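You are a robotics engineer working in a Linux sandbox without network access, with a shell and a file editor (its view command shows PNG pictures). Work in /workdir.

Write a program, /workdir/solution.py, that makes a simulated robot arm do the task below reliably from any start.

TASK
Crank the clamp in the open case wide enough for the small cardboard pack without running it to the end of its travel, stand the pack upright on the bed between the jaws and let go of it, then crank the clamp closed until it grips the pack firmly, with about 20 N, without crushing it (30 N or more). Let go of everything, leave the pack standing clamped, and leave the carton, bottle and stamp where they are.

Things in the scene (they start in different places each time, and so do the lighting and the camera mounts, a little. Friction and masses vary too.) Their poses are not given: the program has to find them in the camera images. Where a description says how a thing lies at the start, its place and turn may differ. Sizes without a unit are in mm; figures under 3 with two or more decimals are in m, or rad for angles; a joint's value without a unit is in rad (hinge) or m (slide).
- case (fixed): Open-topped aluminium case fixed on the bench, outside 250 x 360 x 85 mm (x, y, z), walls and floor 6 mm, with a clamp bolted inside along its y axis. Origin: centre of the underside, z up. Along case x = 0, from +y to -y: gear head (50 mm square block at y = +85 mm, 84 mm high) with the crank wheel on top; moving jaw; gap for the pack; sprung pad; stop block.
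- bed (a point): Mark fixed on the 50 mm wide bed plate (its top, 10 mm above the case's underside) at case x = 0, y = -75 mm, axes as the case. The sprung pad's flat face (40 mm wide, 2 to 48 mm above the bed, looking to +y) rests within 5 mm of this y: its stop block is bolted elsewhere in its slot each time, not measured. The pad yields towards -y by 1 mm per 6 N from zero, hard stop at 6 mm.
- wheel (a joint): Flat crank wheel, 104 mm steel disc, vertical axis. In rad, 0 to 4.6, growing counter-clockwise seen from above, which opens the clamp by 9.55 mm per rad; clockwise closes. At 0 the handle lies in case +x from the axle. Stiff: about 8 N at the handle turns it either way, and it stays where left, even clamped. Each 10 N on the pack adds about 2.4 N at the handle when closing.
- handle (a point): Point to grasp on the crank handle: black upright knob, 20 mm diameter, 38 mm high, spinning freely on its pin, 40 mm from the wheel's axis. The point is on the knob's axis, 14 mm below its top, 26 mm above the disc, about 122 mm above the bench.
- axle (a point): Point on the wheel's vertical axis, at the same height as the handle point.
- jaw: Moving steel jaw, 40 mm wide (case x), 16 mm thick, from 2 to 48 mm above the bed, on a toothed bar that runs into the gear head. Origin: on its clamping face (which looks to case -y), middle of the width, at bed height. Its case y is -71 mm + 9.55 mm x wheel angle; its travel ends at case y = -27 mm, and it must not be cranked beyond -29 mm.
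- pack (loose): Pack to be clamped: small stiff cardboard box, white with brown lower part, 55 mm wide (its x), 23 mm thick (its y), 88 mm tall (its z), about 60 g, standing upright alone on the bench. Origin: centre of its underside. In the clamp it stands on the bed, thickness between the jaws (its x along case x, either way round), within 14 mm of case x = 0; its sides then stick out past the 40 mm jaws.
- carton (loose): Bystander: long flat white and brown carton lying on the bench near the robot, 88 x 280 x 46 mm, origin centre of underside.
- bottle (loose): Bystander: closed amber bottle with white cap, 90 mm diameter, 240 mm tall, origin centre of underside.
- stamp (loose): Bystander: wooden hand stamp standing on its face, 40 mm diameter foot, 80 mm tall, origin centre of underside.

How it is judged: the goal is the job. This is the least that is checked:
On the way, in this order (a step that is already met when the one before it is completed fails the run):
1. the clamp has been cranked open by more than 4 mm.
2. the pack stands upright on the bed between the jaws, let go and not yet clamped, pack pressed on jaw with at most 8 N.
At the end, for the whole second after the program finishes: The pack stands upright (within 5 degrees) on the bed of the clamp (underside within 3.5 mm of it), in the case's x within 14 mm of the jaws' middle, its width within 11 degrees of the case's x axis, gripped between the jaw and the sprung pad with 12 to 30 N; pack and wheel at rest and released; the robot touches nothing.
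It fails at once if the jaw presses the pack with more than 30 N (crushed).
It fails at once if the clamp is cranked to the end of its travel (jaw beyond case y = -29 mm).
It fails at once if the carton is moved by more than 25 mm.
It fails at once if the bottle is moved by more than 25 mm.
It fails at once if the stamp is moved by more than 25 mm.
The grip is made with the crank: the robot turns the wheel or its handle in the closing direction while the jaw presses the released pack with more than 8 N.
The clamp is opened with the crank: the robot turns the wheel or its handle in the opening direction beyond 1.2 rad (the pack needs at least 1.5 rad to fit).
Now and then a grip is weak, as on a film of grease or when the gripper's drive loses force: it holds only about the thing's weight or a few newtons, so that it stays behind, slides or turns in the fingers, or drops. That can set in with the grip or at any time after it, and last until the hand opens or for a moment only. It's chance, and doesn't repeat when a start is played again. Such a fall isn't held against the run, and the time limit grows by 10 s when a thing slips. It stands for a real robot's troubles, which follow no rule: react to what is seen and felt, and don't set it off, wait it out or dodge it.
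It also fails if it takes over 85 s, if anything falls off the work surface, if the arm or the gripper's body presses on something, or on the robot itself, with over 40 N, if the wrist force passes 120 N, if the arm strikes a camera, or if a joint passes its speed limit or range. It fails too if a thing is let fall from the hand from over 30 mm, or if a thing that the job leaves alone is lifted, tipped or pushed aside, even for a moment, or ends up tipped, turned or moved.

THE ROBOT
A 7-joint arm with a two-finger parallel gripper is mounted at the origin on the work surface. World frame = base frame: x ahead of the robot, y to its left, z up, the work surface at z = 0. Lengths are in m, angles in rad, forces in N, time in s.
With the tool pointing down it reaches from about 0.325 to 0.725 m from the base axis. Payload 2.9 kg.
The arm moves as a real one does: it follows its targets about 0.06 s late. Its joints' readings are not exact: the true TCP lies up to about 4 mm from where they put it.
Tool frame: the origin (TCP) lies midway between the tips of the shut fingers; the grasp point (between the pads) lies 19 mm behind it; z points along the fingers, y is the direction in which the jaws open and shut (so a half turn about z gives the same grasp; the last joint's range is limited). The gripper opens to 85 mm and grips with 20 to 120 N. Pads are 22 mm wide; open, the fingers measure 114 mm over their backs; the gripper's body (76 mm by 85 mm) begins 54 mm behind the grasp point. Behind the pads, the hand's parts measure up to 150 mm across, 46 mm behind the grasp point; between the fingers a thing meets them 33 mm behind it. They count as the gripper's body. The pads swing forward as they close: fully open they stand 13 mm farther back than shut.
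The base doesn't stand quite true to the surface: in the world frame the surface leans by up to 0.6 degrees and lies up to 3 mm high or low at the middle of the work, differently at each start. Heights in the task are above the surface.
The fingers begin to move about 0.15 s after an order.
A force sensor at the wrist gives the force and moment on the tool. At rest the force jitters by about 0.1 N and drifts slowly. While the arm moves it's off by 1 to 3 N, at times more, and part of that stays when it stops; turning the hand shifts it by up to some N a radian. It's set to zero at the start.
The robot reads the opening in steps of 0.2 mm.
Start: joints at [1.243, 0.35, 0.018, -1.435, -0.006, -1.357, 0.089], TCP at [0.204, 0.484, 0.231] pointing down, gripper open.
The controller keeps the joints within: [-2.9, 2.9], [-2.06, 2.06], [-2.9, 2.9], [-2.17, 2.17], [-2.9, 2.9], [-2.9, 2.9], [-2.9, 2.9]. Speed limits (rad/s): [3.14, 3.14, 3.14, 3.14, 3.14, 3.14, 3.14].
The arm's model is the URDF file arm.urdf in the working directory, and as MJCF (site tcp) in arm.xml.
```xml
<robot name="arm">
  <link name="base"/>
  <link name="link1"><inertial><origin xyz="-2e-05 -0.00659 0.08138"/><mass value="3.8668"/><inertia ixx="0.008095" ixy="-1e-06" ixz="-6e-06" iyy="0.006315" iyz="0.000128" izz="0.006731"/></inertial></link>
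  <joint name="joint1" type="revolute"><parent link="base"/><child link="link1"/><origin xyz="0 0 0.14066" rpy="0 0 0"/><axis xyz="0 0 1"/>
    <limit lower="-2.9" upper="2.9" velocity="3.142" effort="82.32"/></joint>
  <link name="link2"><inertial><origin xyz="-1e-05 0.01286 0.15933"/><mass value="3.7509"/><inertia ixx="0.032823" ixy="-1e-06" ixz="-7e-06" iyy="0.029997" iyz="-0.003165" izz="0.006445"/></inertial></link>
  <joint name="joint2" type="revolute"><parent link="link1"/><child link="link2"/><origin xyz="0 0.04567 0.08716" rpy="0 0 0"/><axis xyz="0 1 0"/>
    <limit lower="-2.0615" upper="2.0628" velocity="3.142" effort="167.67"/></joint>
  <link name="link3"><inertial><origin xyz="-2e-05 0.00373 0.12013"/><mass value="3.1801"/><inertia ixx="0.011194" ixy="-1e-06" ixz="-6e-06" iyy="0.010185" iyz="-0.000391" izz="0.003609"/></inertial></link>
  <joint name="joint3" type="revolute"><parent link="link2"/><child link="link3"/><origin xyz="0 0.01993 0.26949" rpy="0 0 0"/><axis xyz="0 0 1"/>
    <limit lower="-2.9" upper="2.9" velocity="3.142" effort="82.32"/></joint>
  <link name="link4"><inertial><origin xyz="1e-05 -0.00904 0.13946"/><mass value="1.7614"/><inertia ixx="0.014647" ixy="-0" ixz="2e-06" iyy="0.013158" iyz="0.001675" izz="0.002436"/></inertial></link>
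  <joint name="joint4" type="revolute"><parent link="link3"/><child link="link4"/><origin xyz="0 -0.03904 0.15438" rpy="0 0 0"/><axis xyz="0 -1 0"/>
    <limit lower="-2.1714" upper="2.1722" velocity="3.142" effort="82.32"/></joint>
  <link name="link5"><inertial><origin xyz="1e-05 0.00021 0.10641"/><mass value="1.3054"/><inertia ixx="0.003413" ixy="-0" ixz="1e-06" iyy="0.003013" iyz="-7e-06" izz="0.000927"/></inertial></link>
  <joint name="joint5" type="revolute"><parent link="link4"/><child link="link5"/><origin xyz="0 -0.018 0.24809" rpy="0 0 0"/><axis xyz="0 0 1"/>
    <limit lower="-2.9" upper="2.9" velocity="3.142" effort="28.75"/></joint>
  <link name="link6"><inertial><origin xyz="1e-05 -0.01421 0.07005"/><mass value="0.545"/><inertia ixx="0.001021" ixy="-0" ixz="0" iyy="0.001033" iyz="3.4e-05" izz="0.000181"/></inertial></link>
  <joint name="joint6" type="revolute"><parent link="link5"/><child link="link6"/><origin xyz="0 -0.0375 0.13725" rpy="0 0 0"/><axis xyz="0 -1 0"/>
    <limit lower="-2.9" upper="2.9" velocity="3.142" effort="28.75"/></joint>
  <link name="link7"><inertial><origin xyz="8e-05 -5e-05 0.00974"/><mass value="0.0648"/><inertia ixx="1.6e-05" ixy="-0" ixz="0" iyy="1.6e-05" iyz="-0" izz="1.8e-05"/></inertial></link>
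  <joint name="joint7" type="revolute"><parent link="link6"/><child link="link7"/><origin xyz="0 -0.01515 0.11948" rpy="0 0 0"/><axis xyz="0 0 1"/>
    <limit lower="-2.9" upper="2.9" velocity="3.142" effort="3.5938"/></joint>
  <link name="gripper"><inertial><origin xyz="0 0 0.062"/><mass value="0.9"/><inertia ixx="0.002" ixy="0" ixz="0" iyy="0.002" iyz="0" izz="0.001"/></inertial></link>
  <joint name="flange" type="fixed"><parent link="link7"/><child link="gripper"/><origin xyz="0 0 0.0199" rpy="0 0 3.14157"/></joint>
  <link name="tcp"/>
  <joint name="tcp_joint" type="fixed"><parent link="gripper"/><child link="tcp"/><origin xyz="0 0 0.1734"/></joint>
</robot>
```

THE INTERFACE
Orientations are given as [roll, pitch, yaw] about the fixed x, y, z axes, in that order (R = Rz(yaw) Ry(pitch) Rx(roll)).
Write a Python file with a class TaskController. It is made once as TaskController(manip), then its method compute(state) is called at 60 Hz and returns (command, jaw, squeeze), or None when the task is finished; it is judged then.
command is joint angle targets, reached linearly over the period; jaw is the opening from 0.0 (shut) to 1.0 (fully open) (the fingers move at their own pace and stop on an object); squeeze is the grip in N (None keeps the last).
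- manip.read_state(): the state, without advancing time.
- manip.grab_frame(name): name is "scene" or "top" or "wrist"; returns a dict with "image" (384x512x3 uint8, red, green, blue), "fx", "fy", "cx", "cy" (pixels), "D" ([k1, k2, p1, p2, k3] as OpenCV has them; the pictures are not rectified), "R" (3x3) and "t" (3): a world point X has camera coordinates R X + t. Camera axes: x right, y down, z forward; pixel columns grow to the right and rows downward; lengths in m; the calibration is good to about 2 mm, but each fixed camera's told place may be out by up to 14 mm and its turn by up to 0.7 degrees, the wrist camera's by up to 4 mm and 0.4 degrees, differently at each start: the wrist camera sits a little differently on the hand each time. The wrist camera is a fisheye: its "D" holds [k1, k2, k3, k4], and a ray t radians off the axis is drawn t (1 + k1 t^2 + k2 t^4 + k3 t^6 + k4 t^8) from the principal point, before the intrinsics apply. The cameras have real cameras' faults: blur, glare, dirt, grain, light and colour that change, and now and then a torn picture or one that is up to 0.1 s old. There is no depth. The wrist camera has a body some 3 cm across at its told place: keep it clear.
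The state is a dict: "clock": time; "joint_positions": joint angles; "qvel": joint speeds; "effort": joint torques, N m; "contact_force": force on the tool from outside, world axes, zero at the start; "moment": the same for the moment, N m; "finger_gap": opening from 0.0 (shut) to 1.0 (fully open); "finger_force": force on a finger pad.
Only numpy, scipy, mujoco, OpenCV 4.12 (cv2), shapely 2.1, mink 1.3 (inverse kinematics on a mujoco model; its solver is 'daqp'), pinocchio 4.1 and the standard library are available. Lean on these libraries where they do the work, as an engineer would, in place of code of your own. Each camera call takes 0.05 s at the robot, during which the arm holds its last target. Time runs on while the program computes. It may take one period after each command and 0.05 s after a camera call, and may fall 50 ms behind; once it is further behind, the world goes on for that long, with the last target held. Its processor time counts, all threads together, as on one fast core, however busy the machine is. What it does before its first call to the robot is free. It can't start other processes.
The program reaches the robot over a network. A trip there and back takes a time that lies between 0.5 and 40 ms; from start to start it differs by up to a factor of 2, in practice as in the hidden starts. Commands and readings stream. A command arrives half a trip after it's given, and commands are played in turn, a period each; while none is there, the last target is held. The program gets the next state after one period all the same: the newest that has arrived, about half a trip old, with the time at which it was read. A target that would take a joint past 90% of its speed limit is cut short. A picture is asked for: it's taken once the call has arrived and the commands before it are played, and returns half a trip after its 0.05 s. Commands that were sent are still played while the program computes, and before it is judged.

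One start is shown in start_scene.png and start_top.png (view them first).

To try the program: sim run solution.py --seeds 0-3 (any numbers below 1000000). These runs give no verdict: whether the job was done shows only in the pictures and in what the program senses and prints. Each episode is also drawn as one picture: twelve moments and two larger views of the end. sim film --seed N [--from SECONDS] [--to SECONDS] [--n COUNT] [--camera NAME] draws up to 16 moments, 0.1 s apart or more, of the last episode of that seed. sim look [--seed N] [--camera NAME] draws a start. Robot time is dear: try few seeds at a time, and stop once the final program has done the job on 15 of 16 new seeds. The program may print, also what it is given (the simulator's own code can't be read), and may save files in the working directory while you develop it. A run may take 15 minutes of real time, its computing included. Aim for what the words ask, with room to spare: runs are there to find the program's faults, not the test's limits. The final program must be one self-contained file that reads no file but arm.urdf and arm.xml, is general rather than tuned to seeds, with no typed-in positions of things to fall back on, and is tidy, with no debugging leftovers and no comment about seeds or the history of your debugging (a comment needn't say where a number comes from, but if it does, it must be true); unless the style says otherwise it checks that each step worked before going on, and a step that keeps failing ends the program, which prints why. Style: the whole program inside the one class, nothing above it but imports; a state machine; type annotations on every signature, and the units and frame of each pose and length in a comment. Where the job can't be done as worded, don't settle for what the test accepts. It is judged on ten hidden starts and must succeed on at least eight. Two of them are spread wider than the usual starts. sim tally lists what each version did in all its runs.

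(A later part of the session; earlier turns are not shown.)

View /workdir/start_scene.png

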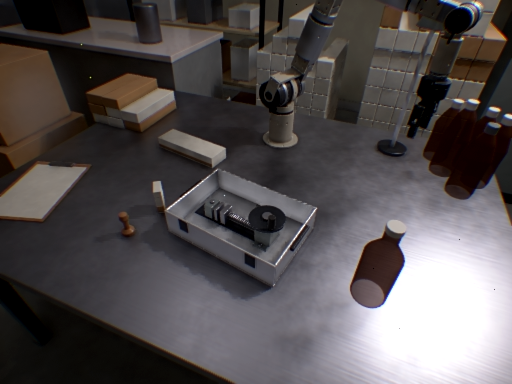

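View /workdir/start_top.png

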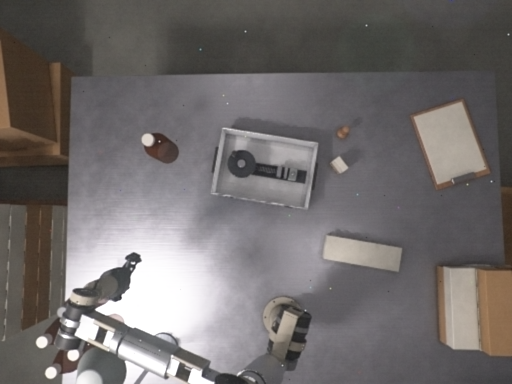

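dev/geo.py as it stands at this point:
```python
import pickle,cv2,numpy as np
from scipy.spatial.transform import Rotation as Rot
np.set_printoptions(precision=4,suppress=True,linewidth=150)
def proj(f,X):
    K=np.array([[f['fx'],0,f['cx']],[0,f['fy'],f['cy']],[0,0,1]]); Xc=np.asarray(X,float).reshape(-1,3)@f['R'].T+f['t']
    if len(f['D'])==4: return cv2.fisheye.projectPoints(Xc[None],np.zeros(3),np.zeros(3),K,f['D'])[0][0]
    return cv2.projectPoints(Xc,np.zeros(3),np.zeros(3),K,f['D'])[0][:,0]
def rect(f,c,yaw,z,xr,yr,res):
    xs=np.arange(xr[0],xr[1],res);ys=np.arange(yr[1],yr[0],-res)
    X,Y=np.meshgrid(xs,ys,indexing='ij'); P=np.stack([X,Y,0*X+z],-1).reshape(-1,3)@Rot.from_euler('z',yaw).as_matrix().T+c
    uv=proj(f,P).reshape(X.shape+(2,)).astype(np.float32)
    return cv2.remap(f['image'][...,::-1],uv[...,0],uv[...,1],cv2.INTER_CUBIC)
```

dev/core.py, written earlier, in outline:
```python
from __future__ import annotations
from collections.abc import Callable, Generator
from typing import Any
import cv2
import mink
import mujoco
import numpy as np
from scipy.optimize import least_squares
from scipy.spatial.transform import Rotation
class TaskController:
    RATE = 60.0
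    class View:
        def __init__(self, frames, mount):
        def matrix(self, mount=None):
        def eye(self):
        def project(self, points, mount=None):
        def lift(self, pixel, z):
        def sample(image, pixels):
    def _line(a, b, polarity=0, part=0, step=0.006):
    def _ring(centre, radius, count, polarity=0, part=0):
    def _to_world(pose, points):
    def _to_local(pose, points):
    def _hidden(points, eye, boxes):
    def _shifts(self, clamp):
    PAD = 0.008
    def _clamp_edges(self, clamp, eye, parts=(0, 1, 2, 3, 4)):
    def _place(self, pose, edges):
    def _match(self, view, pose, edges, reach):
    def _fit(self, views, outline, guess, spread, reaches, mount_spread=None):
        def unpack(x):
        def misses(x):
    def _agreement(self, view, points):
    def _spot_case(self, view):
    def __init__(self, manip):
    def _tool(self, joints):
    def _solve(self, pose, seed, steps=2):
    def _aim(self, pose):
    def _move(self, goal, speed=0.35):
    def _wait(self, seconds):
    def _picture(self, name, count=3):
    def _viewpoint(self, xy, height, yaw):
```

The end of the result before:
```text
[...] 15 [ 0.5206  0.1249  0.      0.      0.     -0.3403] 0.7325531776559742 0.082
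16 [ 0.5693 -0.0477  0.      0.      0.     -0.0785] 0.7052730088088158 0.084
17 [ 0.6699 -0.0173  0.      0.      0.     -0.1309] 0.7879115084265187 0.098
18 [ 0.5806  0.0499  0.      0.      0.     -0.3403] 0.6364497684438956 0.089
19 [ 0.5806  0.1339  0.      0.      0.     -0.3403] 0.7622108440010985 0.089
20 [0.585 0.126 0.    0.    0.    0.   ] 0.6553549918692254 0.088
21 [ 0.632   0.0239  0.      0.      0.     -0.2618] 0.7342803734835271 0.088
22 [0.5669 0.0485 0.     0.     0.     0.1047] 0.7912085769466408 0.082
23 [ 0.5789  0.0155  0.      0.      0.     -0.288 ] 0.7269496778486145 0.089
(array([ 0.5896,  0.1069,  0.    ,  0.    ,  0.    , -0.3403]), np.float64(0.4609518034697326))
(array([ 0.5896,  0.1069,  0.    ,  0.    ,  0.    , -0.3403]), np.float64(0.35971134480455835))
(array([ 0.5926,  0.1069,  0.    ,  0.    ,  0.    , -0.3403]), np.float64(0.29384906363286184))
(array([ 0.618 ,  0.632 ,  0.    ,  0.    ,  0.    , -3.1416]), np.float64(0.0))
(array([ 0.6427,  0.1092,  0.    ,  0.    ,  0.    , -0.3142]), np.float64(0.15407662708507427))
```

```bash
cd /workdir; time sim run dev/probe2.py --seeds 9-12; sim run dev/probe2.py --seeds 14;  sim run dev/probe2.py --seeds 5; ls dev/data; cat > dev/v4.py <<'EOF'
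from geo import *
import glob
rows=[]
for p in sorted(glob.glob('dev/data/p2_*')):
    F=pickle.load(open(p,'rb'))
    rows.append(np.hstack([fr[-1]['image'][:280,:,::-1] for n,fr,_ in F if n=='wrist']))
    print(p,[ [round(float(np.abs(fr[i]['image'].astype(int)-fr[2]['image']).mean()),1) for i in (0,1)] for n,fr,_ in F])
im=np.vstack(rows);cv2.imwrite('/tmp/w.png',cv2.resize(im,None,fx=.8,fy=.8,interpolation=cv2.INTER_AREA))
EOF
python dev/v4.py
```

View /tmp/w.png

```text
seed 9: ran (11.93 s)
  peaks (forces smoothed over 0.04 s; joint_speed as a share of its limit): {'wrist_N': 4.18, 'joint_speed': 0.92}
  printed:
    [0.48867249 0.03185745 0.         0.         0.         0.20943951] 0.7022869518405362 0.06803024499999988
seed 10: ran (12.62 s)
  peaks (forces smoothed over 0.04 s; joint_speed as a share of its limit): {'wrist_N': 4.2, 'joint_speed': 0.86}
  printed:
    [ 0.61700038 -0.0331037   0.          0.          0.         -0.26179939] 0.7556868230940624 0.07516204400000004
seed 11: ran (12.16 s)
  peaks (forces smoothed over 0.04 s; joint_speed as a share of its limit): {'wrist_N': 4.22, 'joint_speed': 0.92}
  printed:
    [ 0.42762642  0.12187547  0.          0.          0.         -0.3403392 ] 0.6880998798529893 0.07675246099999988
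seed 12: ran (12.37 s)
  peaks (forces smoothed over 0.04 s; joint_speed as a share of its limit): {'wrist_N': 4.29, 'joint_speed': 0.92}
  printed:
    [ 0.60715714  0.17334856  0.          0.          0.         -0.23561945] 0.7446634829899935 0.07009701700000004
seed 9 drawn, picture: /workdir/pics/film_5_9.png
seed 10 drawn, picture: /workdir/pics/film_5_10.png
seed 11 drawn, picture: /workdir/pics/film_5_11.png
seed 12 drawn, picture: /workdir/pics/film_5_12.png
4 run
seed 14: ran (11.84 s)
  peaks (forces smoothed over 0.04 s; joint_speed as a share of its limit): {'wrist_N': 4.39, 'joint_speed': 0.92}
  printed:
    [0.62799962 0.1798963  0.         0.         0.         0.26179939] 0.7543985034906167 0.06694109000000004
seed 14 drawn, picture: /workdir/pics/film_6_14.png
1 run
seed 5: ran (12.68 s)
  peaks (forces smoothed over 0.04 s; joint_speed as a share of its limit): {'wrist_N': 4.33, 'joint_speed': 0.87}
  printed:
    [ 0.61670307 -0.00795351  0.          0.          0.         -0.15707963] 0.710213266164513 0.06552789000000003
seed 5 drawn, picture: /workdir/pics/film_7_5.png
1 run
p1.pkl
p2_0.428_0.122.pkl
p2_0.489_0.032.pkl
p2_0.607_0.173.pkl
p2_0.617_-0.008.pkl
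p2_0.617_-0.033.pkl
p2_0.628_0.180.pkl
dev/data/p2_0.428_0.122.pkl [[6.9, 26.9], [0.3, 0.3], [1.7, 1.5], [1.8, 1.4], [3.6, 2.8], [4.3, 3.4], [2.9, 2.1]]
dev/data/p2_0.489_0.032.pkl [[4.7, 3.6], [0.9, 0.9], [1.1, 1.8], [5.4, 6.3], [3.0, 1.4], [4.1, 2.0], [1.7, 1.4]]
dev/data/p2_0.607_0.173.pkl [[5.2, 3.1], [0.5, 1.5], [8.4, 9.0], [9.5, 6.5], [8.9, 10.0], [2.3, 8.5], [9.0, 9.3]]
dev/data/p2_0.617_-0.008.pkl [[3.4, 3.4], [4.9, 5.2], [2.3, 1.0], [4.1, 2.4], [1.0, 0.8], [1.7, 1.1], [1.3, 2.4]]
dev/data/p2_0.617_-0.033.pkl [[2.6, 0.8], [0.8, 0.8], [0.9, 1.0], [3.2, 1.9], [2.7, 0.7], [4.7, 1.5], [2.5, 1.7]]
dev/data/p2_0.628_0.180.pkl [[4.5, 16.5], [10.1, 30.3], [2.2, 2.8], [4.3, 4.2], [4.2, 3.5], [1.6, 3.0], [1.9, 2.4]]

real	0m35.864s
user	0m0.046s
sys	0m0.010s
```

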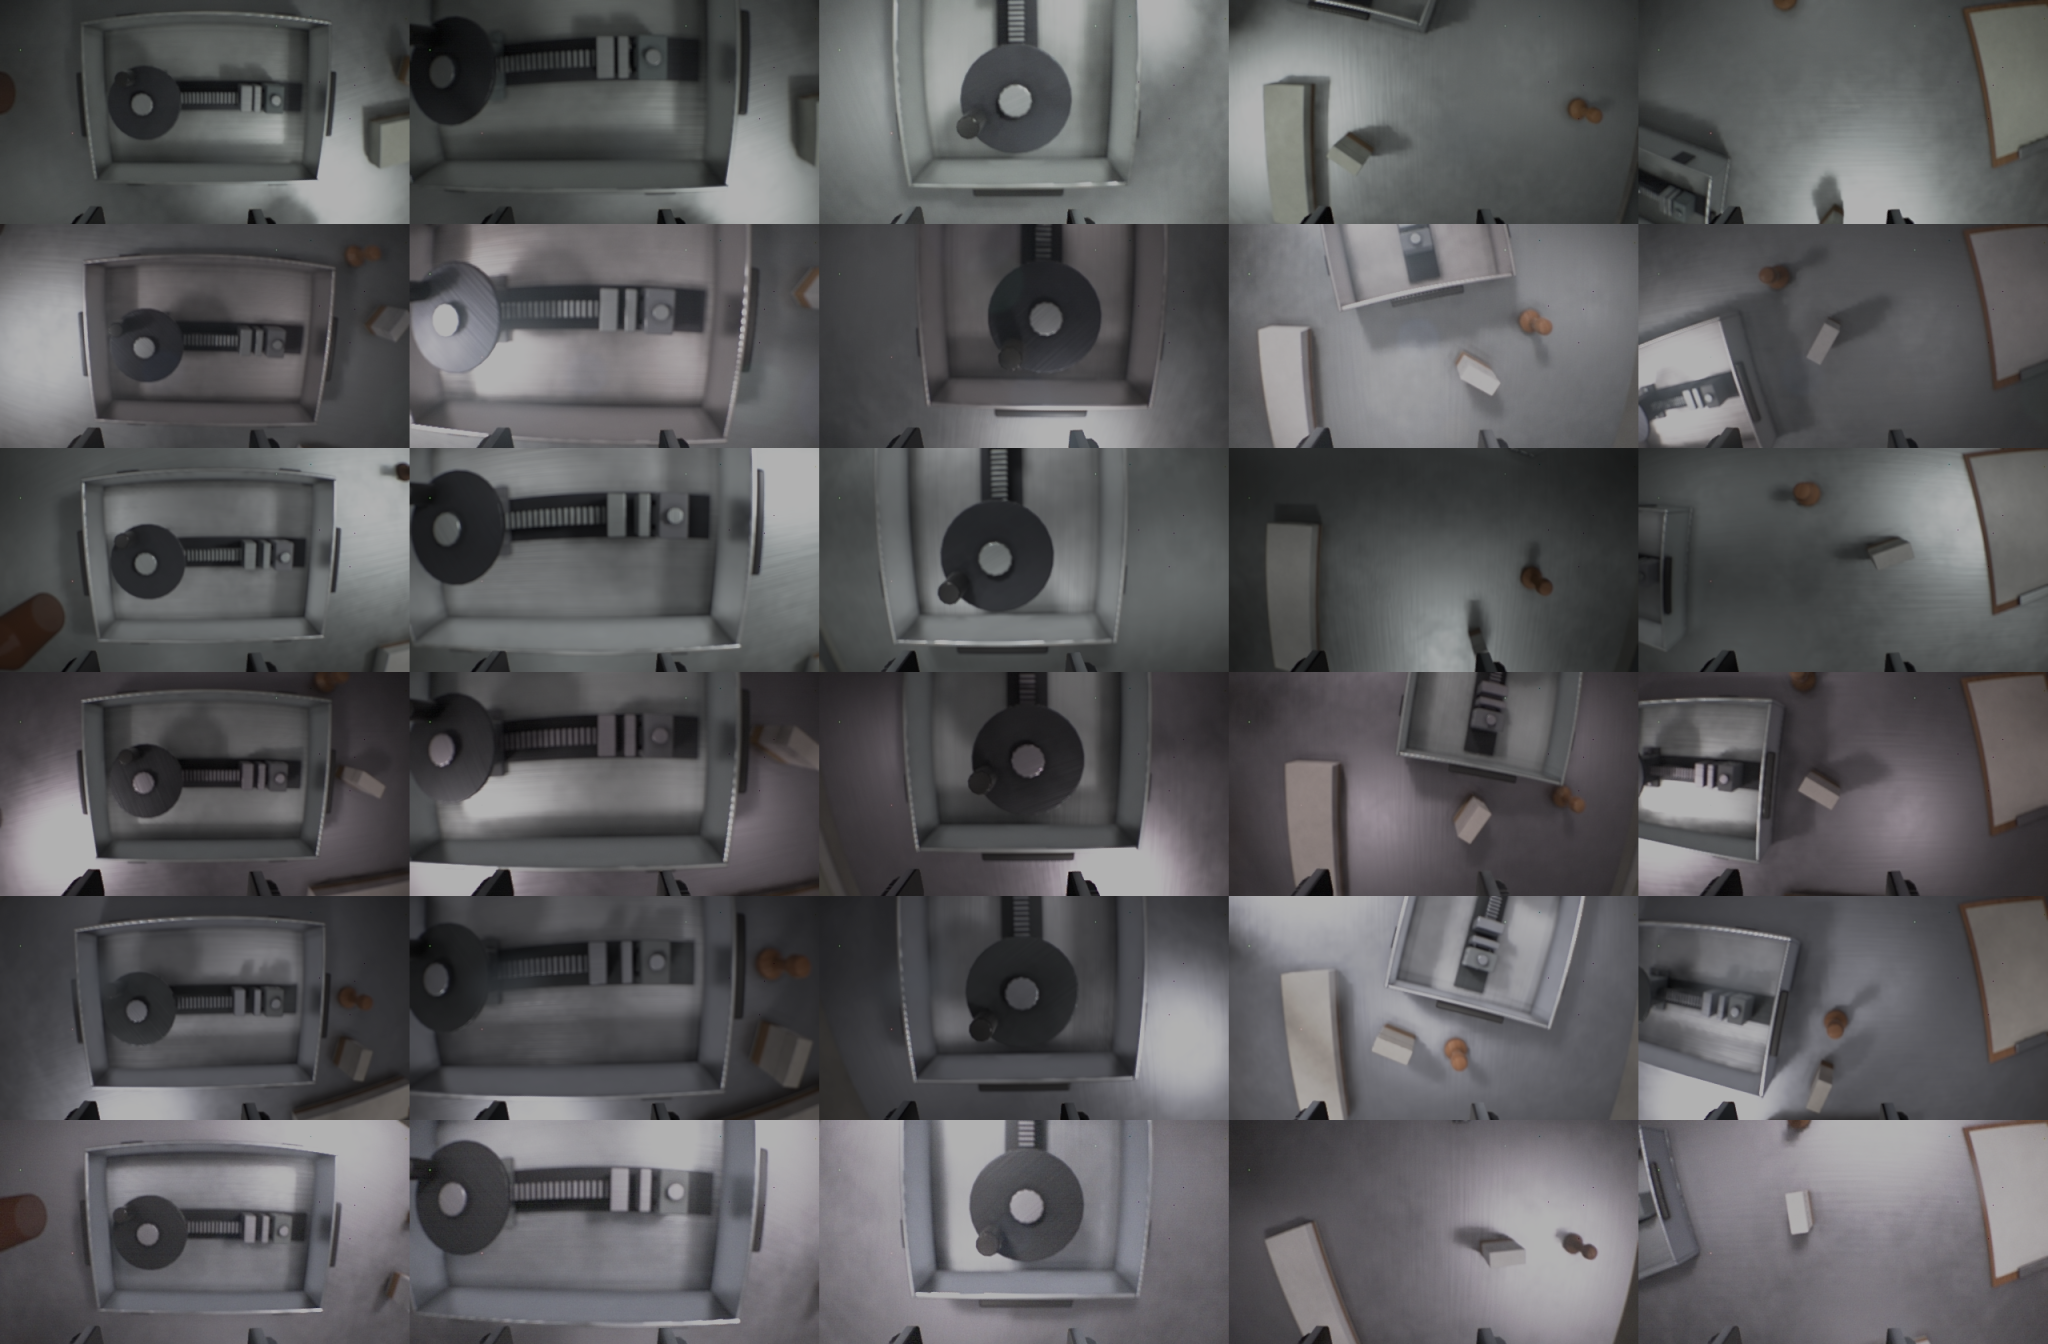

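```bash
cd /workdir; cat > dev/t2.py <<'EOF'
from geo import *
import core,time,glob
def draw(c,scale=2):
    views,matches,miss=c.dbg;k=0;out=[]
    for v,(e,px,n,w) in zip(views,matches):
        im=cv2.resize(np.clip(v.rgb[...,::-1]*250/np.percentile(v.rgb,99),0,255).astype('u1'),None,fx=scale,fy=scale,interpolation=cv2.INTER_CUBIC)
        for p,nn,ww in zip(px,n,w):
            m=miss[k];k+=1;q=((p+nn*m+.5)*scale-.5)*16
            cv2.circle(im,(int(q[0]),int(q[1])),20,(0,255,0) if abs(m)<.6 and ww>.4 else (0,255,255) if abs(m)<1.2 else (0,0,255),-1,cv2.LINE_AA,4)
        out.append(im)
    return out
if __name__=='__main__':
  rows=[];rr=[];res={}
  for p in sorted(glob.glob('dev/data/p2_*')):
    c=core.TaskController(None);F=pickle.load(open(p,'rb'))
    V=[c.View(fr,c.mounts[n]) for n,fr,_ in F]
    t=time.time();case,sc=c._spot_case(V[2]);cl=np.r_[case,.75,-.064,-.075,-.09]
    cl,q=c._fit(V[2:5],lambda p,e:c._clamp_edges(p,e,(0,)),cl,[.01,.01,.004,.006,.006,.05,0,0,0,0],[10,6,4,2.5,2.5],[.0025]*3+[.004]*3)
    print(p,round(sc,2),cl[:6],round(q,2),c.mounts['wrist'],np.median(abs(c.dbg[2])).round(2),round(time.time()-t,2))
    rows.append(np.hstack([i[60:620,100:1340] for i in draw(c)]))
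    res[p]=(cl,c.mounts['wrist'])
    r=[]
    for v,z in((V[2],.058),(V[3],.058),(V[4],.102)):
        s=.00025;y0=-.02 if z<.1 else .15
        X,Y=np.meshgrid(np.arange(-.03,.03,s),np.arange(y0,y0-.1499,-s),indexing='ij');P=c._to_world(cl,np.dstack([X,Y,0*X+z]).reshape(-1,3)).reshape(X.shape+(3,))
        im=v.sample(v.rgb,v.project(P))[...,::-1];im=np.clip(im*250/np.percentile(im,99),0,255).astype('u1').copy()
        for k in range(0,600,40): cv2.line(im,(k,0),(k,14),(0,0,255));cv2.putText(im,str(round((y0-k*s)*1000)),(k,26),0,.35,(0,0,255))
        r.append(im)
    rr.append(np.hstack(r))
  pickle.dump(res,open('dev/data/fit.pkl','wb'))
  cv2.imwrite('/tmp/w.png',cv2.resize(np.vstack(rows[:4]),None,fx=.55,fy=.55,interpolation=cv2.INTER_AREA));cv2.imwrite('/tmp/r.png',np.vstack(rr))
EOF
OMP_NUM_THREADS=1 python dev/t2.py
```

View /tmp/w.png

View /tmp/r.png

```text
dev/data/p2_0.428_0.122.pkl 0.53 [ 0.4385  0.1211 -0.0071 -0.0099 -0.0051 -0.3237] 0.75 [-0.0003 -0.0018 -0.0036 -0.0026  0.0019  0.0059] 0.48 0.23
dev/data/p2_0.489_0.032.pkl 0.5 [ 0.4696  0.0288 -0.0041 -0.0078  0.0122  0.1998] 0.67 [-0.0029  0.0007 -0.0014  0.0042 -0.0022 -0.0002] 0.4 0.24
dev/data/p2_0.607_0.173.pkl 0.61 [ 0.6015  0.1664 -0.0028  0.0039  0.     -0.2174] 0.79 [-0.0015  0.0019 -0.0005 -0.0021 -0.0072  0.0015] 0.37 0.26
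dev/data/p2_0.617_-0.008.pkl 0.48 [ 0.6144 -0.0061 -0.0069  0.0023  0.0037 -0.1438] 0.66 [-0.0007  0.0047 -0.0013 -0.0017  0.0003  0.0055] 0.49 0.27
dev/data/p2_0.617_-0.033.pkl 0.49 [ 0.6167 -0.0286 -0.0064  0.0004  0.0036 -0.2347] 0.69 [ 0.0057  0.0009 -0.0023 -0.0056  0.0043  0.0064] 0.44 0.23
dev/data/p2_0.628_0.180.pkl 0.46 [ 0.627   0.1695 -0.0045  0.0007 -0.0033  0.253 ] 0.77 [-0.0003  0.0007 -0.0016  0.0002 -0.0016  0.0003] 0.36 0.23
```

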